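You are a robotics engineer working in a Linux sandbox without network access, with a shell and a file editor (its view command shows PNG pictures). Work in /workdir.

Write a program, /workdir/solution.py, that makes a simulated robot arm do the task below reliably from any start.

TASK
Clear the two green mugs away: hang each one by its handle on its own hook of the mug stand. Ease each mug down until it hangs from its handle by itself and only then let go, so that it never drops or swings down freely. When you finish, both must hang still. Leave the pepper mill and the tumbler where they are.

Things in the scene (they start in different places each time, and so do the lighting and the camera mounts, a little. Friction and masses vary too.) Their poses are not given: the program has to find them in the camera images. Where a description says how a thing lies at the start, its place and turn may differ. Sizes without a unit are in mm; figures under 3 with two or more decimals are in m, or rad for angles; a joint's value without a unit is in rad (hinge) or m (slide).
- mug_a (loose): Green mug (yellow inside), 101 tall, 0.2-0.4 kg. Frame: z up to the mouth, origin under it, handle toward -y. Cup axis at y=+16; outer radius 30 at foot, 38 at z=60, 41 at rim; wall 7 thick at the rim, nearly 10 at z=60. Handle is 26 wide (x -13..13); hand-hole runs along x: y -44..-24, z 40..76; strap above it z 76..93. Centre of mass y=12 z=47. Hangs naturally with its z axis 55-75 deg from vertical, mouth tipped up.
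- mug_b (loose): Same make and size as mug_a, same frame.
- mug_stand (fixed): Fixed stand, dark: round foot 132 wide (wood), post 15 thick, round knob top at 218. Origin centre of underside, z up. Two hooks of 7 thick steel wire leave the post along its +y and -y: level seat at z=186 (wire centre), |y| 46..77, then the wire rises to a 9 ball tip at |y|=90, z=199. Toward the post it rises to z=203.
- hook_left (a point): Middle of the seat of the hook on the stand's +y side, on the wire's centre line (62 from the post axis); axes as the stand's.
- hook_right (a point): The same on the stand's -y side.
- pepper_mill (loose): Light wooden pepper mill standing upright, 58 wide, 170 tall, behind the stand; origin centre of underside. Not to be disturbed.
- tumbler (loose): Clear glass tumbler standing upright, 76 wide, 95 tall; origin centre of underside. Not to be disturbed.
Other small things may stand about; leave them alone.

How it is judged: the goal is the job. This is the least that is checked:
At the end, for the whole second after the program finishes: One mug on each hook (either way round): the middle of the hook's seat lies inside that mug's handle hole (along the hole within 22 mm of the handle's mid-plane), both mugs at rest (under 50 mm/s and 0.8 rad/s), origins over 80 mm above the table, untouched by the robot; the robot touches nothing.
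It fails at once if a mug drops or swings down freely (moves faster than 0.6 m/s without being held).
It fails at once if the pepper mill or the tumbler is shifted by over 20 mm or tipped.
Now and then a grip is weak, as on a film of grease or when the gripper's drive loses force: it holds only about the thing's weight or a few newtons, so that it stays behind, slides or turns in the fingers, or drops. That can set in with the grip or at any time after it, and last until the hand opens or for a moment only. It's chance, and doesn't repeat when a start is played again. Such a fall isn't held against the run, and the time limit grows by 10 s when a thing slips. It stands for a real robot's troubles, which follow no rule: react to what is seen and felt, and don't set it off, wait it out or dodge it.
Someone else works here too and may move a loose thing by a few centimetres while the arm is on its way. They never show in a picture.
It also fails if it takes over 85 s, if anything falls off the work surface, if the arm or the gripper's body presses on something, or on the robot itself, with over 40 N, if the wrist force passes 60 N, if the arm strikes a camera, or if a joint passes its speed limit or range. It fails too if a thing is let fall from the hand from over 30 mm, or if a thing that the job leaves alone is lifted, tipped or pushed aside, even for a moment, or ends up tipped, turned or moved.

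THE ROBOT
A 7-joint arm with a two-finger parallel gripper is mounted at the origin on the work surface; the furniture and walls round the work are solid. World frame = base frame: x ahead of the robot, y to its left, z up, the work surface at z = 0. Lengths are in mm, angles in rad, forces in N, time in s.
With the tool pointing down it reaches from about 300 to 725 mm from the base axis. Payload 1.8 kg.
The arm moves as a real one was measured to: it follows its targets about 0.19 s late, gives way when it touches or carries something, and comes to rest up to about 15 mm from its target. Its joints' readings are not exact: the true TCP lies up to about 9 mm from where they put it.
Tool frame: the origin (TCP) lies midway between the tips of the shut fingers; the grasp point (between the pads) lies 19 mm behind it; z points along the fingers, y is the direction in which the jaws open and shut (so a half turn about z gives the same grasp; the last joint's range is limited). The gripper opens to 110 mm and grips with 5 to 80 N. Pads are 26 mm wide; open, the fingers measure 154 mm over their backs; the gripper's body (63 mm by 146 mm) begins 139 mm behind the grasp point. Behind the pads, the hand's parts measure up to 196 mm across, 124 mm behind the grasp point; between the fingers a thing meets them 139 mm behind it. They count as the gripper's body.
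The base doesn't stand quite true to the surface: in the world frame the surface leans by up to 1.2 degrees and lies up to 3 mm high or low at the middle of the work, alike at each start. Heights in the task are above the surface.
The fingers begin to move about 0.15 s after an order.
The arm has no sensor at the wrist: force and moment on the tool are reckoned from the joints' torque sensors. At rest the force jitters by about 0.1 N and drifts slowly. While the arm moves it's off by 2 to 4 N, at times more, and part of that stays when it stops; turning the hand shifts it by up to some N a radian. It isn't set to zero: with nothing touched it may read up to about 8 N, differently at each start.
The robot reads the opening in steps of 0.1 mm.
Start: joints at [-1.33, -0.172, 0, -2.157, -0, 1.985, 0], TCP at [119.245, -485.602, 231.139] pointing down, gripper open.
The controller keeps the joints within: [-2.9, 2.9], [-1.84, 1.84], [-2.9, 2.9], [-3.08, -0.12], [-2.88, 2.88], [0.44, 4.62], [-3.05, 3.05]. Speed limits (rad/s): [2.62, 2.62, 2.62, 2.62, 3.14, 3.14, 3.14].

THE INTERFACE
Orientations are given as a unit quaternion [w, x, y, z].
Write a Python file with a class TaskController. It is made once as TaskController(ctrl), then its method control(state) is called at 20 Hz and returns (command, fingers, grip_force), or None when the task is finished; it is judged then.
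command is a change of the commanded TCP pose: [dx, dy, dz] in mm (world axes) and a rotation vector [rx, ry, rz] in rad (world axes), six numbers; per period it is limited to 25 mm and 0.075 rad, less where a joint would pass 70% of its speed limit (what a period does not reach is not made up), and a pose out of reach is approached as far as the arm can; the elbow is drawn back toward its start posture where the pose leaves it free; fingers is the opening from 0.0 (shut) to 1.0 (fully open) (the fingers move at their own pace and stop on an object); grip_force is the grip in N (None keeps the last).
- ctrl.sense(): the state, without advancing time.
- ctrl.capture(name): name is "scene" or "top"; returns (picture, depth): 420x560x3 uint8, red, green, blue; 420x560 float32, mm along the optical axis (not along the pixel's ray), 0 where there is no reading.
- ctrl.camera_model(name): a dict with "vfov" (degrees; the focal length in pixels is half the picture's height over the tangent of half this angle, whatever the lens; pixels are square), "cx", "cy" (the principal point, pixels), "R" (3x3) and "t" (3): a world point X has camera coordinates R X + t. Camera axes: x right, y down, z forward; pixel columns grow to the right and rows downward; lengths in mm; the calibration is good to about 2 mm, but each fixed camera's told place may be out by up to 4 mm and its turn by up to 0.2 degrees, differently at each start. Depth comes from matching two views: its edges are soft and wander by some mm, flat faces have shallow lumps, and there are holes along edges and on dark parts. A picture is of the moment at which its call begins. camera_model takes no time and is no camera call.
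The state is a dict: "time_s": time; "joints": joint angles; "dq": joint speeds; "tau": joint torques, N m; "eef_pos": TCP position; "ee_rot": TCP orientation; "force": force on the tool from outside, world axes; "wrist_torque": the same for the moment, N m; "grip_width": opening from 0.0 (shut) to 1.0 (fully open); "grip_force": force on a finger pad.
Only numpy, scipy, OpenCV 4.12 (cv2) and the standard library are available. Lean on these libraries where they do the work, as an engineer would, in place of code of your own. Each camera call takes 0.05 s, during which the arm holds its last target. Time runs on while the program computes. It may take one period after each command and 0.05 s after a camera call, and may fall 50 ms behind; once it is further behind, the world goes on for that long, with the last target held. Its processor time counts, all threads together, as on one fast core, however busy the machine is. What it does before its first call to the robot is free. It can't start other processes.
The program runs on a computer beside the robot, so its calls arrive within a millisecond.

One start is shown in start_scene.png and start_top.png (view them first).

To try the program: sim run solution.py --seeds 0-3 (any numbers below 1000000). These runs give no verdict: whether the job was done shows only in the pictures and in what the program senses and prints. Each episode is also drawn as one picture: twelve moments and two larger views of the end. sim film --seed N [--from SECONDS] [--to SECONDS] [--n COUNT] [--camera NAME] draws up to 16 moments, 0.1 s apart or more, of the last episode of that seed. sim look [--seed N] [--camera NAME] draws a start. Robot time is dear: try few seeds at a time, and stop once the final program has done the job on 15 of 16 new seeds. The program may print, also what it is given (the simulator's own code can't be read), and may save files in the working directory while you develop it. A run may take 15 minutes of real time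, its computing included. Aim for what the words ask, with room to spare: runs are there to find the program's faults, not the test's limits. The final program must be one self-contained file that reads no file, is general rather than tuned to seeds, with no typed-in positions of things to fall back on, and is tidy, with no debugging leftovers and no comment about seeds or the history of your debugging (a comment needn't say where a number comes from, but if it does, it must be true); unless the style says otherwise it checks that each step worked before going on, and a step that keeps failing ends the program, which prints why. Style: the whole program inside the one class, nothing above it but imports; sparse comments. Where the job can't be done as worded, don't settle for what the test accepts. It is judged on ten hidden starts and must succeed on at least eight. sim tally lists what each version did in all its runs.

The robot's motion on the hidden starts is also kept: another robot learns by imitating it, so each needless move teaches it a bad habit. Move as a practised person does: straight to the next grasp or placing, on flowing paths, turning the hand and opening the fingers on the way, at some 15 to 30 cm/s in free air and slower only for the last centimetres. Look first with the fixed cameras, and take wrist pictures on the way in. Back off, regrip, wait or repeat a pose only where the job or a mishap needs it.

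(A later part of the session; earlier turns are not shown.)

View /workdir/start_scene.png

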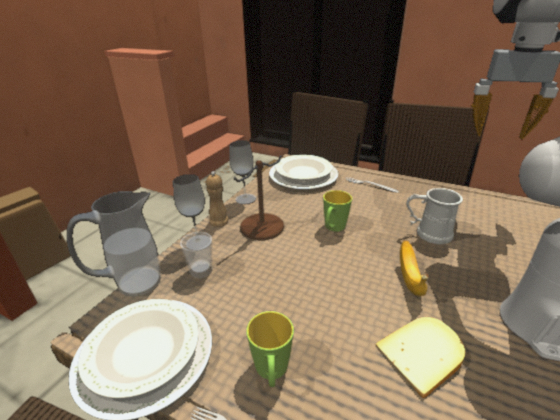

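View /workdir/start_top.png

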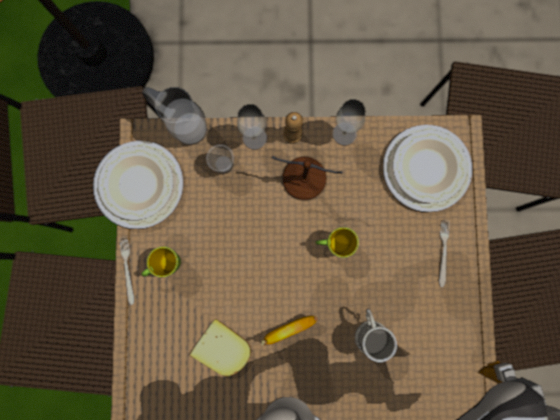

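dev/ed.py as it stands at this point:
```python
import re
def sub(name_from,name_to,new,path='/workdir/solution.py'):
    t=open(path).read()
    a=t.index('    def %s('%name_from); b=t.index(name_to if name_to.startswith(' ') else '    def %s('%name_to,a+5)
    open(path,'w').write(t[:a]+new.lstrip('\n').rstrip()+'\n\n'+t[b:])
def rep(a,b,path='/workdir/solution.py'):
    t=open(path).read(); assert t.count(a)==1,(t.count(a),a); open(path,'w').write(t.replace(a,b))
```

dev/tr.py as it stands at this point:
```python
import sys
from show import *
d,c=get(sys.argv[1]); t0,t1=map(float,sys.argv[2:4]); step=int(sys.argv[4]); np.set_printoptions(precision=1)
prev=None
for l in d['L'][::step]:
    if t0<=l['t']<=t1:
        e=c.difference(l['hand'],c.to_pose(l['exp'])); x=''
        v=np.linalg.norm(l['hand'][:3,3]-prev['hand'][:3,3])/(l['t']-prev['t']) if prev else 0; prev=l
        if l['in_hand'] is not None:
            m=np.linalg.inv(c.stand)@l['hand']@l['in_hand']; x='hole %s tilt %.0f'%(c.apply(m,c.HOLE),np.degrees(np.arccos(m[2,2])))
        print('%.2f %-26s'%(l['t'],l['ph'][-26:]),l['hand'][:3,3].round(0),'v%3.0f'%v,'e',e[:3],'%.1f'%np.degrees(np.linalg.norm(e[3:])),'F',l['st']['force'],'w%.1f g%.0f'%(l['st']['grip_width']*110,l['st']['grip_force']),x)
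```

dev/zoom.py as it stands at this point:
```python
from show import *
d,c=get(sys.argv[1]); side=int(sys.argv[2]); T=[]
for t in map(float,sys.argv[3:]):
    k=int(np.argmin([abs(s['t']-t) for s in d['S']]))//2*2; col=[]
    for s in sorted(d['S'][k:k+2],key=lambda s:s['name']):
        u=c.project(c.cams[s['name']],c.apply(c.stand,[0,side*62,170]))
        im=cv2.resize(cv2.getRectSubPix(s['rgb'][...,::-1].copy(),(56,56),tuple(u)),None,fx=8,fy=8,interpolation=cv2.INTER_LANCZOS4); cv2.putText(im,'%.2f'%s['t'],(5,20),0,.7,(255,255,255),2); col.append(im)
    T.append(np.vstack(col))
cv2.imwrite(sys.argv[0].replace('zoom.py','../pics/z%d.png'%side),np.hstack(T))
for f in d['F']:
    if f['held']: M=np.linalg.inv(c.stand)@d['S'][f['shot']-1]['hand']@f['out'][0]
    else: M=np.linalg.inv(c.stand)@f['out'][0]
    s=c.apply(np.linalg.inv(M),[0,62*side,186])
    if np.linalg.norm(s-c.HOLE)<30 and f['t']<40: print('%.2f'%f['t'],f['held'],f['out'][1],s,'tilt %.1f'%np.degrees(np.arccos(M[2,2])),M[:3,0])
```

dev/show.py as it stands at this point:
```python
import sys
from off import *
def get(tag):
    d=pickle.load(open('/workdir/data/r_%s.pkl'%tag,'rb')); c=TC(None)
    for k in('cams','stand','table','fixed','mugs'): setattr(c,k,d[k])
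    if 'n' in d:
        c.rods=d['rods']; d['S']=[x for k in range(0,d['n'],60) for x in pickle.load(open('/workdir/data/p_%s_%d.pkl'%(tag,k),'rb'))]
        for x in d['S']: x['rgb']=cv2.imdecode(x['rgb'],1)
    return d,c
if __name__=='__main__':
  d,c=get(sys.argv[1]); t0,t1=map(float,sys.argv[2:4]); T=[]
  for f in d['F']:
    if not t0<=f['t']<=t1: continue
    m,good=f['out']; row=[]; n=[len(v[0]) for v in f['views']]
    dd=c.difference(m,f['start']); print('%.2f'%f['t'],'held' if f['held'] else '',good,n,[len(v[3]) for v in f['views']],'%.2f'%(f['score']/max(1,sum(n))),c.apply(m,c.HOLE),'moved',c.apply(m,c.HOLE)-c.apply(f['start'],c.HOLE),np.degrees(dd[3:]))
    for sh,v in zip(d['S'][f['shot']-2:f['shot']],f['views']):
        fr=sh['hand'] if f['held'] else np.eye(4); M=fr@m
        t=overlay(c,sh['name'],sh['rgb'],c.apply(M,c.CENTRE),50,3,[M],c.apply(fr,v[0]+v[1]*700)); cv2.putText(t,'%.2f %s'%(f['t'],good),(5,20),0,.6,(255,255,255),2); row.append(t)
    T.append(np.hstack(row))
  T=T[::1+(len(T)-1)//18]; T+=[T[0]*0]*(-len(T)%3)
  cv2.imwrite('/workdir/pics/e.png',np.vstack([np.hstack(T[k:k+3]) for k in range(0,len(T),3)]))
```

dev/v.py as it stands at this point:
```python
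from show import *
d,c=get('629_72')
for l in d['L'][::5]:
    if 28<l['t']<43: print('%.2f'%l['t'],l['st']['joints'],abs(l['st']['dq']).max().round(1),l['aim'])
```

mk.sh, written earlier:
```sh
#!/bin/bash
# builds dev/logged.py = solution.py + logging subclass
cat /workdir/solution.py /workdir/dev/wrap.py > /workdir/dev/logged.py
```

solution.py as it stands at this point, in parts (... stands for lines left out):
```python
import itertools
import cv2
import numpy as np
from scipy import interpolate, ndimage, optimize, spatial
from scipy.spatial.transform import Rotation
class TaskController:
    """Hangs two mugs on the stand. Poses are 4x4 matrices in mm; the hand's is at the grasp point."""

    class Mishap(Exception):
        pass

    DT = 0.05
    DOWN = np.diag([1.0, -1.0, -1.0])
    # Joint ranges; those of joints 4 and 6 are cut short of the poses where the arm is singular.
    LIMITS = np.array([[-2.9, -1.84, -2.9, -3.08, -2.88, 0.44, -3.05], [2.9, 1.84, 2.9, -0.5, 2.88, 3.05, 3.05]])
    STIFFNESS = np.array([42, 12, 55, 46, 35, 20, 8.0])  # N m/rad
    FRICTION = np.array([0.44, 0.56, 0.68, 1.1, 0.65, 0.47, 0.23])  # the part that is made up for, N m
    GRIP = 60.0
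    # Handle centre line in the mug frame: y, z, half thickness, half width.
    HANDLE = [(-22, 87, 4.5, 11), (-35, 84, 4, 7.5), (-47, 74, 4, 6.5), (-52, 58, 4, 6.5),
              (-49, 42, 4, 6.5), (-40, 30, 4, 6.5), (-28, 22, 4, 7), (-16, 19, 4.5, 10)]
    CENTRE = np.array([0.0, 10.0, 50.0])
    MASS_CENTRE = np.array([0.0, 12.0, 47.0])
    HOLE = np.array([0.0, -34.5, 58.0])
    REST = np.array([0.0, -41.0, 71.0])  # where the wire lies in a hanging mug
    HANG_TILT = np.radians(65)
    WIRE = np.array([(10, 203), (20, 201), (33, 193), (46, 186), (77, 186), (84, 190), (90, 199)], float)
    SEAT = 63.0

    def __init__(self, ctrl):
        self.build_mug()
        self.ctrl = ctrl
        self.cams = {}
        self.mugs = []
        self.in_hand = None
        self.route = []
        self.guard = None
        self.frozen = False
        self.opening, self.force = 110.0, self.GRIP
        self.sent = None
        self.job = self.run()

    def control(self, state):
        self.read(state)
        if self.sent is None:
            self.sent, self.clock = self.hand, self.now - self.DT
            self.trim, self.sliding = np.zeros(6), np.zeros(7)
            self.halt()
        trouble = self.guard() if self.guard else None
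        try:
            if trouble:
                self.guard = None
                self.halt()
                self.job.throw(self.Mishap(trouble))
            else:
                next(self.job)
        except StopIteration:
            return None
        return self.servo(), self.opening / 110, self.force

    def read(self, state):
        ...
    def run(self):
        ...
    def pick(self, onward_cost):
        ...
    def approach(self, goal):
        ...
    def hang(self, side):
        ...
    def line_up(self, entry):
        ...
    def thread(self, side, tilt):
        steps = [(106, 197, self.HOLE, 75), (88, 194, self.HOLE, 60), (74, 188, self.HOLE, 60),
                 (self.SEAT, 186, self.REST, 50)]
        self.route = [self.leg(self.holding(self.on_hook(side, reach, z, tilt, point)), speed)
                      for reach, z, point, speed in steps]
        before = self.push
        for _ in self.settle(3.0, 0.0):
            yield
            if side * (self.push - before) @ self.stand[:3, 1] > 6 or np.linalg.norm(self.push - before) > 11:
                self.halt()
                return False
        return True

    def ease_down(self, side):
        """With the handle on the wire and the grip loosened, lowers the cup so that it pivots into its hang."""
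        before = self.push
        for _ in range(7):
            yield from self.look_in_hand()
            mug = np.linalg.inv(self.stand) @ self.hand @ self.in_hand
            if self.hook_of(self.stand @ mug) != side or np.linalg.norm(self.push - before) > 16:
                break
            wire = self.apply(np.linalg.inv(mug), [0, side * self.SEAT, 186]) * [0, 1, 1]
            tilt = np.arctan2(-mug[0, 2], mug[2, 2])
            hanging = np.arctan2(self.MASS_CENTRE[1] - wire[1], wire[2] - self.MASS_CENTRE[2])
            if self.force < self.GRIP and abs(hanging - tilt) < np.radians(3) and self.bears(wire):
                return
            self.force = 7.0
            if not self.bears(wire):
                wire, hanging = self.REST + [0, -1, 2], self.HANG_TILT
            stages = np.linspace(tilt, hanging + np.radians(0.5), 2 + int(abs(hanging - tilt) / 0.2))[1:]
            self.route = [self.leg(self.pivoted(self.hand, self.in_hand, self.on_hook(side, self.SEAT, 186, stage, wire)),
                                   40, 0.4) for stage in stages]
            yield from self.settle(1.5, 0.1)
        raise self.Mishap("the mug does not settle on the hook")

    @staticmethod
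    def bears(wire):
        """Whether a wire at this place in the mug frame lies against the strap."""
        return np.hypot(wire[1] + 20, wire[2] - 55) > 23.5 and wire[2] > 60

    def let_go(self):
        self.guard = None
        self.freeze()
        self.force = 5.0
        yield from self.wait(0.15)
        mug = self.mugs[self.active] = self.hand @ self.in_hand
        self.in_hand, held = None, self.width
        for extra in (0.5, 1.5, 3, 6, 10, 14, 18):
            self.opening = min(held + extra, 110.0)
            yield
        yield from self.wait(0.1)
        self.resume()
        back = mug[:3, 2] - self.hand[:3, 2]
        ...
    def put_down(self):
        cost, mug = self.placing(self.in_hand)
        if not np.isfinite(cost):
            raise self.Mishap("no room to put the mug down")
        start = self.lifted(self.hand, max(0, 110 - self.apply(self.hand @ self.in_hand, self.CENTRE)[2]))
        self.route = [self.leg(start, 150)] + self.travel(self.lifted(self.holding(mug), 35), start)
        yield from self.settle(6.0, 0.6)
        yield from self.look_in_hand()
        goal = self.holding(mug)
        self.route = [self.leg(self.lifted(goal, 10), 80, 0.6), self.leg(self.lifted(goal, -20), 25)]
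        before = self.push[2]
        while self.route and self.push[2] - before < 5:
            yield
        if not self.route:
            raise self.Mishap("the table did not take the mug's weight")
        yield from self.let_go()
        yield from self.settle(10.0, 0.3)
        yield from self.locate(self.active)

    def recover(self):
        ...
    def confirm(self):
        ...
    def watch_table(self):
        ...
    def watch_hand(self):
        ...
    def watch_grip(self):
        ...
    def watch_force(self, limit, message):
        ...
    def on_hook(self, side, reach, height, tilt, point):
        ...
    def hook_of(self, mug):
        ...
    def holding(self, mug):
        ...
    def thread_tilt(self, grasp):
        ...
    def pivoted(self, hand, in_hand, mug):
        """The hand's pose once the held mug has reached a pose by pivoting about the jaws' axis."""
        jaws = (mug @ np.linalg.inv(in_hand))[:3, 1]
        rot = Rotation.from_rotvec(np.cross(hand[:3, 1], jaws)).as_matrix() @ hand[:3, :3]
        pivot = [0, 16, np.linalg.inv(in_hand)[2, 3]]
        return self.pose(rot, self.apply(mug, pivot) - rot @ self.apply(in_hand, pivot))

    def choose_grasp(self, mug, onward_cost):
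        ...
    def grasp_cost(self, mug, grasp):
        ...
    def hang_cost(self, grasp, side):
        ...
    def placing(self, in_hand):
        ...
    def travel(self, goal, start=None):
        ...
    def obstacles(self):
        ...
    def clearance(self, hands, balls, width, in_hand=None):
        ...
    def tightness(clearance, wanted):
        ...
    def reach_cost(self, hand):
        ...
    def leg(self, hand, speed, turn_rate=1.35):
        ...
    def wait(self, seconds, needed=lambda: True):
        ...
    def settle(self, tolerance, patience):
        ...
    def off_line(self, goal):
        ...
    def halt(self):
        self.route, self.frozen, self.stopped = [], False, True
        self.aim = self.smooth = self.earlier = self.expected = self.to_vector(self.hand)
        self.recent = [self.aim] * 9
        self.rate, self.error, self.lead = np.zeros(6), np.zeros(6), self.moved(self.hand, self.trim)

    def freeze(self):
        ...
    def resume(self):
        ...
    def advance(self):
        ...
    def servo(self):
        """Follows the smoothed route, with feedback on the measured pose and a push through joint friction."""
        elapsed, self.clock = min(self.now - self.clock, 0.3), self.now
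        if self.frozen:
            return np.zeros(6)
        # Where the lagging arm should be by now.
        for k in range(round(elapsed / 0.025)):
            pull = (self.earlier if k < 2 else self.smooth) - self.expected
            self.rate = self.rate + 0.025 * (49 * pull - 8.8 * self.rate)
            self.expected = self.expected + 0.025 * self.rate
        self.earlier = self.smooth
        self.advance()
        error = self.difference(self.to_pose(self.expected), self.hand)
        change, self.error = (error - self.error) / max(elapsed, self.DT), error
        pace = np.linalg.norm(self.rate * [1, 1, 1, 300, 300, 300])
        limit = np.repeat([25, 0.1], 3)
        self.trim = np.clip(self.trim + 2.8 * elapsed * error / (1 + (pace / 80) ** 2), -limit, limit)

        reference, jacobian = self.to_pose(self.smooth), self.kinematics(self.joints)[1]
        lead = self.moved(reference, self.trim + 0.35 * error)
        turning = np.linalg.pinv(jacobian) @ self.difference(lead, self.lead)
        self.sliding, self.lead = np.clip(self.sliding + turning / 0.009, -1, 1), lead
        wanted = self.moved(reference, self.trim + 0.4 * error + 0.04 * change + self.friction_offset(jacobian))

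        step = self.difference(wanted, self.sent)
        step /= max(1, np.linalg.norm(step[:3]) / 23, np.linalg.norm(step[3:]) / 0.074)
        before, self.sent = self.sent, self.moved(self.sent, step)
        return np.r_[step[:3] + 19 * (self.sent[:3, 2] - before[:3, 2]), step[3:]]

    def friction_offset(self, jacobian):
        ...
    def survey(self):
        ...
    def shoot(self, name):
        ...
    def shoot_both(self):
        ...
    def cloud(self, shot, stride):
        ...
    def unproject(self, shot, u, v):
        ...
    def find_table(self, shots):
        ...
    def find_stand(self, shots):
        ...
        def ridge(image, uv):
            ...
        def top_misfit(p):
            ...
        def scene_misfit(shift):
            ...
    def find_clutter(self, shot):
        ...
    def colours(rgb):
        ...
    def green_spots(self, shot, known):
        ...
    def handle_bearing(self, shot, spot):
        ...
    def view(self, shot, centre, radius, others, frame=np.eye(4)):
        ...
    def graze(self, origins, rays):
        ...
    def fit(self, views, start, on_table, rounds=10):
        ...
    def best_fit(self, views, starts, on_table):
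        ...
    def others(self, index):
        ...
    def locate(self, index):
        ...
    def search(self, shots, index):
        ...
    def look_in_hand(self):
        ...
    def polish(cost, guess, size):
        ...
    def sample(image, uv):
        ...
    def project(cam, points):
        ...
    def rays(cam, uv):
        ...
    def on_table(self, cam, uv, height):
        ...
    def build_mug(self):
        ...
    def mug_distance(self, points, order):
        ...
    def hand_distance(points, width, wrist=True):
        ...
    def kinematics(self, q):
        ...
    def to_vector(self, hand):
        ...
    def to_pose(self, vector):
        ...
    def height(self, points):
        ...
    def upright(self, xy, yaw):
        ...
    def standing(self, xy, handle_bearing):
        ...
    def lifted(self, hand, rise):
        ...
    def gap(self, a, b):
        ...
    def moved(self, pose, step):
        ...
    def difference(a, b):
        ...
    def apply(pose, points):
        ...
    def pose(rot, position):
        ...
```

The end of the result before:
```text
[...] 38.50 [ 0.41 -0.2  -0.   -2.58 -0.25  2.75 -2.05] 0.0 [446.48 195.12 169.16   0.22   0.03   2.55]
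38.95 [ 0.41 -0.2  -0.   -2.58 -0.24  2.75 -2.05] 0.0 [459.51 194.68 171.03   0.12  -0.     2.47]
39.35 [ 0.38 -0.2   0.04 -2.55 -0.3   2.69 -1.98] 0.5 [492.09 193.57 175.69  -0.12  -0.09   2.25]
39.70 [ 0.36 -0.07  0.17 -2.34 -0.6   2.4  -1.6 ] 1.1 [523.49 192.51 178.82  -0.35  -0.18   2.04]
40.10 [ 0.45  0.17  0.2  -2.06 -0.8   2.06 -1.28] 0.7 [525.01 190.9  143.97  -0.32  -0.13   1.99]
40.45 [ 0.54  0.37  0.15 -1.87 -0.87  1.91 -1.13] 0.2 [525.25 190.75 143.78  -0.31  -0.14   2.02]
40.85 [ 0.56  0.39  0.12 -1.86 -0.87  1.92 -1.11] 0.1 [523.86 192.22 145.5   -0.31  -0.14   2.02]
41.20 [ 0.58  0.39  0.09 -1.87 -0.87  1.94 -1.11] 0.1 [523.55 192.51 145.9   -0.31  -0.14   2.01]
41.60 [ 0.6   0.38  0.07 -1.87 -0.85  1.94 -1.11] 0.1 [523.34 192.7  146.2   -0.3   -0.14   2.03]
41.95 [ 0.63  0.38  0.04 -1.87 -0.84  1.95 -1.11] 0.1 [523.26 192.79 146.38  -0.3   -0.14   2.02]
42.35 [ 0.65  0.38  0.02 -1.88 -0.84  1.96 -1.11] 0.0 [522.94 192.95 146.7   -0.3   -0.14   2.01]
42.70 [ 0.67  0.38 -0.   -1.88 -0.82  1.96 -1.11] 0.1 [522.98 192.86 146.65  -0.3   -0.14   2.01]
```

```bash
cd /workdir; cat > dev/e5.py <<'E'
from ed import *
rep('''    # Joint ranges; those of joints 4 and 6 are cut short of the poses where the arm is singular.
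    LIMITS = np.array([[-2.9, -1.84, -2.9, -3.08, -2.88, 0.44, -3.05], [2.9, 1.84, 2.9, -0.5, 2.88, 3.05, 3.05]])
''','''    # Joint ranges; those of joints 4 to 6 are cut short of the poses where the arm is singular.
    LIMITS = np.array([[-2.9, -1.84, -2.9, -3.08, -1.7, 0.44, -3.05], [2.9, 1.84, 2.9, -0.5, 1.7, 3.05, 3.05]])
    SPEEDS = np.array([2.62, 2.62, 2.62, 2.62, 3.14, 3.14, 3.14])
''')
rep("REST = np.array([0.0, -41.0, 71.0])","REST = np.array([0.0, -44.5, 68.5])")
rep("HANG_TILT = np.radians(65)","HANG_TILT = np.radians(69)")
rep("(self.SEAT, 186, self.REST, 50)]","(self.SEAT, 188, self.REST + [0, 2, 0], 50)]")
sub('ease_down','put_down','''
    def ease_down(self, side):
        """With the handle on the wire and the grip loosened, lowers the cup so that it pivots into its hang."""
        before = self.push
        for _ in range(7):
            yield from self.look_in_hand()
            mug = np.linalg.inv(self.stand) @ self.hand @ self.in_hand
            if self.hook_of(self.stand @ mug) != side or np.linalg.norm(self.push - before) > 16:
                break
            along, y, z = self.apply(np.linalg.inv(mug), [0, side * self.SEAT, 186])
            tilt = np.arctan2(-mug[0, 2], mug[2, 2])
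            hanging = np.arctan2(self.MASS_CENTRE[1] - y, z - self.MASS_CENTRE[2])
            # The strap must lie on the wire: at the mouth's end of the hole the wire would only push sideways.
            seated = self.force < self.GRIP and y < -42 and 60 < z < 72.5
            if seated and abs(hanging - tilt) < np.radians(4) and abs(along) < 7:
                return
            self.force = 7.0
            wire = np.array([0, y, self.REST[2]]) if seated else self.REST
            stages = np.linspace(tilt, self.HANG_TILT, 2 + int(abs(self.HANG_TILT - tilt) / 0.2))[1:]
            self.route = [self.leg(self.pivoted(self.hand, self.in_hand, self.on_hook(side, self.SEAT, 186, stage, wire)),
                                   40, 0.4) for stage in stages]
            yield from self.settle(1.5, 0.1)
        raise self.Mishap("the mug does not settle on the hook")

    def let_go(self):
        self.guard, self.force = None, 5.0
        mug = self.mugs[self.active] = self.hand @ self.in_hand
        self.in_hand, held = None, self.width
        for extra in (0.1, 0.25, 0.4, 0.55, 0.7, 0.85, 1.0, 1.2, 1.5, 2, 3, 5, 9, 14, 20, 24):
            self.opening = min(held + extra, 110.0)
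            yield
        back = mug[:3, 2] - self.hand[:3, 2]
        self.route = [self.leg(self.pose(self.hand[:3, :3], self.hand[:3, 3] + 85 * back / np.linalg.norm(back)), 160)]
        yield from self.wait(0.55)
''')
rep("pivot = [0, 16, np.linalg.inv(in_hand)[2, 3]]","pivot = [0, 16, 86]")
sub('freeze','advance','')
rep("self.route, self.frozen, self.stopped = [], False, True","self.route, self.stopped, self.held_up = [], True, False")
rep("        self.frozen = False\n","")
rep("        if self.frozen:\n            return np.zeros(6)\n","")
rep("        self.earlier = self.smooth\n        self.advance()\n","        self.earlier = self.smooth\n        if not self.held_up:\n            self.advance()\n")
rep("turning = np.linalg.pinv(jacobian) @ self","inverse = np.linalg.pinv(jacobian)\n        turning = inverse @ self")
rep('''        step /= max(1, np.linalg.norm(step[:3]) / 23, np.linalg.norm(step[3:]) / 0.074)
''','''        # Stay inside the robot's own limits, since it would silently drop the excess.
        excess = max(1, np.linalg.norm(step[:3]) / 23, np.linalg.norm(step[3:]) / 0.074,
                     np.abs(inverse @ step / self.SPEEDS).max() / (0.55 * self.DT))
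        step, self.held_up = step / excess, excess > 1.6
''')
rep('''        trouble = self.guard() if self.guard else None
''','''        trouble = self.guard() if self.guard else None
        if np.linalg.norm(self.error[:3]) > 45 or np.linalg.norm(self.error[3:]) > 0.3:
            trouble, self.sent, self.trim = "the arm does not follow its path", self.hand, np.zeros(6)
''')
rep('''            raise self.Mishap("the table did not take the mug's weight")
''','''            raise self.Mishap("the table did not take the mug's weight")
        self.halt()
''')
E
cd dev; python3 e5.py; cd ..; dev/mk.sh; cp dev/logged.py dev/logged2.py; cat >> dev/logged2.py <<'E'
    def let_go(s):
        for k,_ in enumerate(super().let_go()):
            if k>=6 and k%2==0: s.shoot('top'); s.shoot('scene')
            yield
E
sim run dev/logged2.py --seeds 2
```

```text
seed 2: ran (31.65 s, 0.2 s of it while the program computed)
  peaks (forces smoothed over 0.04 s; joint_speed as a share of its limit): {'wrist_N': 4.8, 'joint_speed': 0.39}; upsets: ['mug_a was moved 19 mm at 2.0 s']
  printed:
    Both mugs hang.
    log 629_72 t=30.3
      mug hook -1 tilt 65.0 seat in mug [  1.8 -44.4  71.5]
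      mug hook 1 tilt 66.0 seat in mug [  1.6 -47.   71.9]
seed 2 drawn, picture: /workdir/pics/film_14_2.png
1 run
```

```bash
cd /workdir; python3 dev/tr.py 629_72 8.4 15.5 3;  python3 dev/tr.py 629_72 22 30 3; python3 dev/zoom.py 629_72 -1 9 ; python3 dev/zoom.py 629_72 1 25 26.5 27.5 30; cat > dev/v.py <<'E'
from show import *
d,c=get('629_72'); ts=np.array([l['t'] for l in d['L']])
for k in range(0,len(d['S']),2):
    sh=d['S'][k:k+2]; l=d['L'][min(len(ts)-1,np.searchsorted(ts,sh[1]['t']))]
    if 'let_go' not in l['ph']: continue
    i=int(l['t']>20); side=2*i-1
    shots=[dict(s,cam=c.cams[s['name']],rgb=s['rgb'].astype(np.float32),depth=s['depth'].astype(np.float32)) for s in sh]
    V=[c.view(s,c.apply(c.mugs[i],c.CENTRE),115,c.mugs[:i]) for s in shots]
    m,sc=c.fit(V,c.mugs[i],False); M=np.linalg.inv(c.stand)@m
    print('%.2f'%sh[1]['t'],'%.1f'%sh[1]['width'],[len(v[0]) for v in V],'%.2f'%(sc/sum(len(v[0]) for v in V)),'seat',c.apply(np.linalg.inv(M),[0,62*side,186]),'tilt %.1f'%np.degrees(np.arccos(M[2,2])),'x-axis',M[:3,0])
E
python3 dev/v.py
```

View /workdir/pics/film_14_2.png

```text
8.53 hang/thread                [581.  -8. 168.] v  0 e [-0.6  0.7 -0.2] 0.2 F [-0.8 -0.5 -6.1] w76.7 g60 hole [ -0.6 -80.  190.1] tilt 42
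8.68 hang/thread                [583.  -2. 165.] v 49 e [ 0.4 -0.1  0.7] 0.1 F [-0.6 -0.4 -5.8] w76.7 g60 hole [  0.7 -73.5 186.9] tilt 42
8.83 hang/thread                [584.   4. 160.] v 50 e [ 0.7 -0.1  0.5] 0.1 F [ 0.1 -0.6 -5.2] w76.7 g60 hole [  1.3 -68.1 181.8] tilt 42
9.03 ok_in_hand/shoot_both/wait [585.   8. 154.] v 37 e [ 0.3 -0.1 -0.5] 0.1 F [ 0.6  0.6 -6.1] w76.7 g60 hole [  1.3 -63.9 175.6] tilt 42
9.23 hang/ease_down/settle      [585.  10. 152.] v 11 e [ 0.   0.4 -0.1] 0.1 F [-4.7  0.2 -4.6] w78.4 g7 hole [  1.2 -64.3 174.5] tilt 43
9.38 hang/ease_down/settle      [585.  10. 153.] v  3 e [0.3 0.7 0.3] 0.1 F [-1.7 -0.3 -5.6] w78.4 g7 hole [  1.5 -64.  174.8] tilt 43
9.53 hang/ease_down/settle      [585.  10. 153.] v  0 e [-0.   0.7  1.2] 0.2 F [-2.1 -0.8 -5. ] w78.4 g7 hole [  1.5 -64.  174.8] tilt 43
9.68 hang/ease_down/settle      [586.  10. 151.] v 12 e [-0.4  0.2  2.5] 0.2 F [-1.9  0.8 -3.6] w78.4 g7 hole [  2.1 -63.9 173.3] tilt 43
9.83 hang/ease_down/settle      [588.   9. 147.] v 30 e [-0.5 -0.3  3.1] 0.3 F [-2.4  1.7 -3.2] w78.4 g7 hole [  3.9 -63.5 169.3] tilt 43
9.98 hang/ease_down/settle/wait [589.   9. 141.] v 42 e [-1.6 -0.8  2.1] 0.2 F [-2.2 -0.  -4.3] w78.4 g7 hole [  5.8 -63.2 163.2] tilt 43
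10.13 hang/ease_down/settle/wait [593.   9. 135.] v 45 e [-1.2 -0.8  1.5] 0.1 F [-2.   0.2 -4.6] w78.4 g7 hole [ 10.  -62.5 157.8] tilt 43
10.28 hang/ease_down/settle/wait [597.   9. 131.] v 41 e [-0.9 -0.7  0.4] 0.1 F [-2.9  0.8 -4.4] w78.4 g7 hole [ 13.9 -61.9 153. ] tilt 43
10.48 ok_in_hand/shoot_both/wait [601.   9. 127.] v 24 e [-0.2 -0.5 -0.3] 0.1 F [-2.7  0.1 -4.1] w78.4 g7 hole [ 17.6 -61.4 149.7] tilt 43
10.68 hang/ease_down/settle      [602.   9. 127.] v  4 e [-0.1 -0.4 -0.4] 0.1 F [-3.7  0.1 -4.4] w78.4 g7 hole [ 15.6 -70.7 166.8] tilt 61
10.83 hang/ease_down/settle      [602.   9. 127.] v  0 e [ 0.1 -0.5 -0.5] 0.1 F [-3.9 -0.6 -4.4] w78.4 g7 hole [ 15.7 -70.6 166.9] tilt 61
10.98 hang/ease_down/settle/wait [602.   8. 127.] v  7 e [ 0.8 -1.8 -0.4] 0.4 F [-3.3 -1.2 -5.1] w78.4 g7 hole [ 15.9 -70.7 167. ] tilt 61
11.13 hang/ease_down/settle/wait [601.   7. 126.] v  5 e [ 1.5 -2.7 -0.4] 0.6 F [-2.1  0.1 -3.5] w78.4 g7 hole [ 15.5 -69.6 166.8] tilt 61
11.28 hang/ease_down/settle/wait [601.   9. 126.] v 13 e [ 2.7 -1.2  0.1] 0.4 F [-2.   0.5 -1.8] w78.4 g7 hole [ 14.9 -66.  167. ] tilt 61
11.43 hang/ease_down/settle/wait [601.  12. 127.] v 16 e [3.8 0.5 1.5] 0.7 F [-2.6 -0.5 -3.3] w78.4 g7 hole [ 14.7 -62.8 168.2] tilt 61
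11.63 ok_in_hand/shoot_both/wait [601.  12. 128.] v  2 e [4.  0.6 2. ] 0.9 F [-1.3 -0.1 -3.8] w78.4 g7 hole [ 14.3 -62.2 168.6] tilt 61
11.83 hang/ease_down/settle      [600.  12. 128.] v  5 e [3.1 0.4 2.6] 0.7 F [ 0.6 -0.4 -2.8] w78.4 g7 hole [ 10.7 -59.3 170.8] tilt 65
11.98 hang/ease_down/settle/wait [600.  12. 128.] v  3 e [2.6 0.5 2.7] 0.5 F [ 0.7  0.6 -2.5] w78.4 g7 hole [ 10.4 -59.4 171. ] tilt 64
12.13 hang/ease_down/settle/wait [600.  12. 128.] v  3 e [2.3 1.3 2.4] 0.1 F [ 0.9  1.2 -3.6] w78.4 g7 hole [ 10.5 -59.4 170.8] tilt 64
12.28 hang/ease_down/settle/wait [600.  12. 128.] v  2 e [2.  1.6 1.9] 0.1 F [ 1.1  1.3 -2.9] w78.4 g7 hole [ 10.6 -60.  170.8] tilt 64
12.43 hang/ease_down/settle/wait [600.  10. 128.] v 12 e [1.6 0.3 1.6] 0.3 F [ 1.   1.1 -2.5] w78.4 g7 hole [ 10.5 -62.  170.8] tilt 65
12.68 hang/ease_down/settle      [599.   9. 128.] v  4 e [ 0.7 -0.   1.2] 0.2 F [-0.5  0.3 -3.4] w78.4 g7 hole [  9.1 -62.2 170.2] tilt 65
12.83 hang/ease_down/settle/wait [599.   9. 128.] v  2 e [ 0.6 -0.1  0.9] 0.1 F [ 0.9  0.7 -1.8] w78.4 g7 hole [  9.  -62.3 170. ] tilt 65
13.03 ok_in_hand/shoot_both/wait [599.  10. 128.] v  1 e [0.4 0.1 0.8] 0.1 F [ 1.2  0.8 -2.4] w78.4 g7 hole [  8.9 -62.3 169.9] tilt 65
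13.23 hang/ease_down/settle      [599.  10. 128.] v  1 e [0.2 0.3 0.7] 0.1 F [ 0.7  0.8 -2.1] w78.4 g7 hole [  9.2 -59.9 169.7] tilt 64
13.38 hang/ease_down/settle/wait [599.  10. 128.] v  2 e [0.1 0.7 0.6] 0.1 F [ 0.6  0.4 -1.8] w78.4 g7 hole [  9.2 -60.  169.7] tilt 64
13.58 ok_in_hand/shoot_both/wait [599.  11. 128.] v  2 e [0.1 1.1 0.6] 0.2 F [ 0.2  0.7 -2.1] w78.4 g7 hole [  9.2 -60.5 169.7] tilt 64
13.78 hang/ease_down/settle/wait [599.  10. 127.] v  3 e [0.1 0.4 0.6] 0.1 F [ 1.8  1.7 -2.9] w78.4 g7 hole [  8.4 -63.4 169.6] tilt 65
13.93 hang/ease_down/settle/wait [599.  10. 127.] v  2 e [0.  0.1 0.6] 0.3 F [ 2.   1.1 -3.1] w78.4 g7 hole [  8.4 -63.7 169.6] tilt 65
14.18 hang/let_go                [599.   9. 127.] v  2 e [-0.2 -0.6  0.3] 0.1 F [ 1.5  1.6 -3.1] w78.4 g7 
14.33 hang/let_go                [599.   9. 127.] v  2 e [-0.4 -0.8  0.2] 0.1 F [ 1.4  1.8 -3.2] w78.6 g5 
14.58 hang/let_go                [599.   9. 127.] v  1 e [-0.5 -1.   0.1] 0.2 F [ 1.3  1.3 -3.3] w78.6 g5 
14.83 hang/let_go                [599.   9. 127.] v  1 e [-0.6 -0.9 -0. ] 0.1 F [ 0.7  1.4 -3.7] w79.5 g0 
15.18 hang/let_go                [599.   9. 127.] v  1 e [-0.8 -0.8 -0.5] 0.1 F [ 0.1  2.  -3.9] w80.3 g0 
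15.43 hang/let_go                [598.   9. 126.] v  3 e [-0.9 -0.3 -0.9] 0.0 F [ 0.4  1.6 -3.2] w90.0 g0 
22.18 hang/line_up               [593. 195. 176.] v  0 e [-0.8 -2.6 -5. ] 1.3 F [-0.5  1.8 -6.3] w75.1 g60 hole [ -6.9 126.6 184.9] tilt 41
22.38 hang/line_up               [596. 188. 177.] v 40 e [-3.2 -0.9 -6. ] 1.3 F [ 0.1  0.9 -7.5] w75.1 g60 hole [ -3.4 118.3 187.2] tilt 42
22.63 hang/line_up               [596. 185. 182.] v 22 e [-2.1  0.5 -1.9] 0.5 F [-1.5 -1.  -8.9] w75.1 g60 hole [ -2.  113.  191.5] tilt 42
22.83 hang/thread                [597. 186. 183.] v 12 e [-1.5  0.1 -1.3] 0.4 F [-1.6  0.5 -7.5] w75.1 g60 hole [ -1.5 114.1 193.4] tilt 42
22.98 hang/thread                [597. 187. 183.] v  3 e [-2.  -1.4 -2.2] 0.2 F [-0.9  0.6 -7.2] w75.1 g60 hole [ -1.7 114.3 193.3] tilt 42
23.13 hang/thread                [597. 187. 184.] v  7 e [-1.5 -0.7 -1.8] 0.2 F [-1.6  0.3 -6.7] w75.1 g60 hole [ -1.2 114.1 194.3] tilt 42
23.28 hang/thread                [598. 183. 186.] v 27 e [0.5 0.9 0. ] 0.1 F [-1.5  2.4 -6.5] w75.1 g60 hole [  0.5 110.5 196.3] tilt 42
23.43 hang/thread                [599. 175. 186.] v 58 e [1.7 0.4 0.7] 0.1 F [-1.1  1.  -6.8] w75.1 g60 hole [  1.7 101.7 196.5] tilt 42
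23.58 hang/thread                [597. 164. 184.] v 72 e [ 1.4 -0.8  0.1] 0.1 F [-1.1  1.3 -6.6] w75.1 g60 hole [  1.5  91.  194.3] tilt 42
23.73 hang/thread                [595. 156. 181.] v 61 e [ 0.6 -0.4 -0.2] 0.1 F [-0.8  0.7 -6.9] w75.1 g60 hole [  0.7  82.4 191.3] tilt 42
23.88 hang/thread                [594. 149. 177.] v 52 e [0.1 0.4 0.1] 0.1 F [-0.3  1.1 -4.2] w75.1 g60 hole [  0.2  75.7 187.6] tilt 42
24.03 hang/thread                [593. 143. 172.] v 51 e [-0.9  0.4  0.3] 0.2 F [-0.6  2.1 -6.7] w75.1 g60 hole [ -0.4  69.6 182.9] tilt 42
24.18 hang/thread                [591. 139. 168.] v 41 e [-2.2  0.1  0.8] 0.3 F [ 0.5  1.8 -6.3] w75.1 g60 hole [ -1.4  65.  178.9] tilt 42
24.33 hang/thread                [591. 137. 166.] v 21 e [-2.6 -0.1  1.5] 0.4 F [-0.1  0.9 -6.3] w75.1 g60 hole [ -1.5  62.6 176.8] tilt 42
24.58 hang/ease_down/settle      [592. 136. 163.] v 12 e [-1.6 -0.5 -0. ] 0.1 F [-0.5  0.8 -6.3] w75.1 g60 hole [  1.   60.2 172.3] tilt 43
24.73 hang/ease_down/settle      [592. 136. 163.] v  3 e [-1.3 -0.4 -0.2] 0.1 F [-1.2 -0.5 -5.2] w78.5 g7 hole [  1.3  60.6 172.3] tilt 43
24.88 hang/ease_down/settle      [592. 136. 163.] v  1 e [-1.4 -0.5  0.4] 0.1 F [-1.5 -0.4 -4.7] w78.5 g7 hole [  1.3  60.8 172.4] tilt 43
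25.03 hang/ease_down/settle      [593. 136. 162.] v  9 e [-1.3 -0.7  1.6] 0.1 F [-2.  -0.5 -5.2] w78.5 g7 hole [  2.1  61.1 171.3] tilt 43
25.18 hang/ease_down/settle      [595. 137. 159.] v 29 e [-0.6 -0.7  2.1] 0.2 F [-2.7  0.2 -5.6] w78.5 g7 hole [  4.3  61.9 167.6] tilt 43
25.33 hang/ease_down/settle/wait [599. 137. 153.] v 40 e [-0.1 -0.8  2.1] 0.1 F [-3.5  0.4 -5. ] w78.5 g7 hole [  7.5  62.2 162.6] tilt 43
25.48 hang/ease_down/settle/wait [602. 137. 149.] v 41 e [ 0.  -0.8  2.1] 0.1 F [-5.4  0.3 -3. ] w78.5 g7 hole [ 11.3  62.4 157.9] tilt 43
25.63 hang/ease_down/settle/wait [606. 137. 144.] v 37 e [-0.  -0.1  1.5] 0.2 F [-4.3  0.  -3.6] w78.5 g7 hole [ 14.9  63.  153.6] tilt 43
25.83 ok_in_hand/shoot_both/wait [609. 138. 140.] v 24 e [-0.2  0.7  0.2] 0.1 F [-3.5  0.6 -3.7] w78.5 g7 hole [ 17.6  63.8 149.6] tilt 43
26.03 hang/ease_down/settle      [609. 138. 140.] v  5 e [-0.2  0.8 -0.3] 0.1 F [-3.2  0.6 -3.5] w78.5 g7 hole [ 10.2  64.8 172.2] tilt 66
26.18 hang/ease_down/settle/wait [609. 138. 140.] v  1 e [ 0.   0.8 -0.3] 0.2 F [-3.9  0.2 -3.6] w78.5 g7 hole [ 10.2  64.8 172.2] tilt 66
26.33 hang/ease_down/settle/wait [609. 138. 139.] v  3 e [ 0.9  1.1 -0.3] 0.2 F [-4.6 -0.  -4.1] w78.5 g7 hole [ 10.5  65.1 171.9] tilt 66
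26.48 hang/ease_down/settle/wait [610. 137. 138.] v  9 e [ 1.9  1.4 -1. ] 0.3 F [-4.   0.5 -4.3] w78.5 g7 hole [ 10.6  65.2 170.6] tilt 66
26.63 hang/ease_down/settle/wait [609. 137. 137.] v 13 e [ 1.5  1.1 -1.7] 0.1 F [-4.3 -0.7 -4.7] w78.5 g7 hole [  9.6  64.5 169.2] tilt 66
26.83 ok_in_hand/shoot_both/wait [607. 137. 138.] v  9 e [ 0.4  1.3 -0.2] 0.1 F [-4.1 -0.2 -4.3] w78.5 g7 hole [  8.2  64.5 170.4] tilt 66
27.03 hang/let_go                [607. 137. 138.] v  3 e [-0.   1.2  0.2] 0.1 F [-3.7 -0.1 -4.6] w78.8 g5 
27.18 hang/let_go                [607. 136. 138.] v  2 e [-0.   0.9  0.1] 0.1 F [-3.8  0.3 -4.8] w78.8 g5 
27.53 hang/let_go                [607. 136. 138.] v  2 e [0.1 0.2 0.1] 0.1 F [-4.  -0.  -4.8] w79.4 g3 
27.78 hang/let_go                [607. 135. 138.] v  3 e [ 0.3 -0.6  0.3] 0.1 F [-2.2 -0.3 -3.6] w80.2 g1 
28.13 hang/let_go                [609. 134. 142.] v 12 e [ 1.9 -1.8  4.1] 0.5 F [-0.3  1.  -4.2] w83.2 g0 
28.38 hang/let_go                [608. 136. 142.] v  8 e [1.4 0.1 4.1] 0.4 F [-0.6  0.3 -3.5] w100.2 g0 
28.73 hang/let_go                [607. 136. 141.] v  4 e [2.9 0.6 0.9] 0.4 F [ 0.3 -0.  -3.2] w102.5 g0 
28.88 confirm/settle             [605. 137. 142.] v 15 e [ 4.2  1.5 -1.9] 0.4 F [ 1.6  0.3 -3.3] w102.5 g0 
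29.03 confirm/settle             [598. 137. 149.] v 65 e [ 4.9  1.4 -3.8] 0.2 F [-0.   0.3 -5.6] w102.5 g0 
29.18 confirm/settle/wait        [585. 139. 166.] v143 e [ 5.5  2.3 -1.1] 0.1 F [ 0.4  0.1 -3.8] w102.5 g0 
29.33 confirm/settle/wait        [569. 140. 185.] v171 e [4.3 2.8 2.3] 0.1 F [-0.9  2.  -4.1] w102.5 g0 
29.53 irm/locate/shoot_both/wait [552. 139. 201.] v117 e [1.5 1.3 2.8] 0.3 F [-1.2  0.2 -2.7] w102.5 g0 
29.78 irm/locate/shoot_both/wait [546. 138. 203.] v 25 e [-0.  -0.   0.3] 0.3 F [-0.6  0.5 -3.5] w102.5 g0 
9.18 True True [  2.91 -41.72  67.24] tilt 43.0 [0.02 1.   0.01]
10.63 True True [ 10.23 -42.36  80.79] tilt 60.6 [0.04 0.99 0.12]
11.73 True True [ -3.59 -43.66  74.87] tilt 64.6 [ 0.01  1.   -0.04]
12.68 True True [ -0.1  -44.29  73.18] tilt 64.6 [-0.01  1.   -0.01]
13.13 True True [ -2.7  -44.98  73.38] tilt 64.2 [-0.03  1.   -0.05]
13.68 True True [  0.63 -45.68  72.53] tilt 64.7 [-0.01  1.    0.01]
14.18 True True [  2.3  -45.57  72.32] tilt 64.9 [0.01 1.   0.01]
29.68 False True [  2.14 -44.37  71.27] tilt 65.6 [-0.04  1.    0.02]
30.08 False True [  1.76 -44.4   71.46] tilt 65.5 [-0.04  1.    0.01]
24.58 True True [  1.66 -42.7   68.39] tilt 42.6 [ 0.  1. -0.]
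25.98 True True [ -3.47 -42.95  72.64] tilt 66.1 [ 0.04  1.   -0.02]
26.93 True True [ -2.03 -45.83  71.27] tilt 66.8 [-0.02  1.    0.  ]
29.88 False True [  2.31 -47.    71.98] tilt 66.5 [-0.04  1.    0.  ]
30.28 False True [  1.59 -46.95  71.88] tilt 66.6 [-0.05  1.   -0.01]
14.18 78.4 [44, 34] 0.85 seat [  0.61 -45.09  71.52] tilt 65.1 x-axis [-0.  1. -0.]
14.58 79.0 [47, 58] 0.85 seat [ -1.28 -45.48  72.63] tilt 64.9 x-axis [-0.02  1.   -0.05]
14.78 79.3 [49, 34] 0.85 seat [  2.49 -45.57  72.48] tilt 64.9 x-axis [-0.  1.  0.]
14.98 79.7 [49, 58] 0.83 seat [  2.43 -46.32  72.11] tilt 65.7 x-axis [-0.03  1.   -0.01]
15.18 81.1 [48, 34] 0.87 seat [  2.64 -45.42  73.11] tilt 64.5 x-axis [-0.01  1.    0.01]
15.38 85.9 [51, 36] 0.88 seat [  1.86 -45.01  72.79] tilt 65.0 x-axis [-0.04  1.    0.03]
15.58 96.0 [69, 32] 0.87 seat [  2.63 -45.14  72.61] tilt 64.7 x-axis [-0.05  1.    0.02]
15.78 102.3 [70, 65] 0.88 seat [  4.84 -43.95  77.81] tilt 61.1 x-axis [-0.02  1.    0.05]
15.98 102.4 [68, 35] 0.91 seat [  4.18 -44.19  77.23] tilt 61.6 x-axis [-0.03  1.    0.05]
26.93 78.5 [22, 62] 0.87 seat [ -1.69 -45.96  70.95] tilt 67.4 x-axis [-0.02  1.    0.01]
27.33 79.1 [24, 60] 0.88 seat [ -1.52 -45.48  71.06] tilt 66.5 x-axis [-0.01  1.    0.01]
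27.53 79.5 [22, 59] 0.89 seat [ -1.85 -45.76  70.58] tilt 67.0 x-axis [-0.02  1.   -0.01]
27.73 79.9 [27, 63] 0.83 seat [  0.35 -45.34  71.05] tilt 66.7 x-axis [-0.01  1.    0.02]
27.93 81.2 [23, 61] 0.87 seat [ -1.41 -46.21  70.6 ] tilt 66.6 x-axis [-0.04  1.   -0.02]
28.13 86.0 [24, 60] 0.87 seat [ -1.28 -47.14  70.98] tilt 66.1 x-axis [-0.06  1.   -0.05]
28.33 96.1 [32, 54] 0.89 seat [ -0.69 -47.57  71.61] tilt 66.4 x-axis [-0.07  1.   -0.04]
28.53 102.4 [31, 50] 0.91 seat [ -1.44 -47.33  70.43] tilt 67.1 x-axis [-0.07  1.   -0.04]
28.73 102.5 [32, 50] 0.92 seat [  0.08 -47.22  71.82] tilt 66.2 x-axis [-0.06  1.   -0.03]
```

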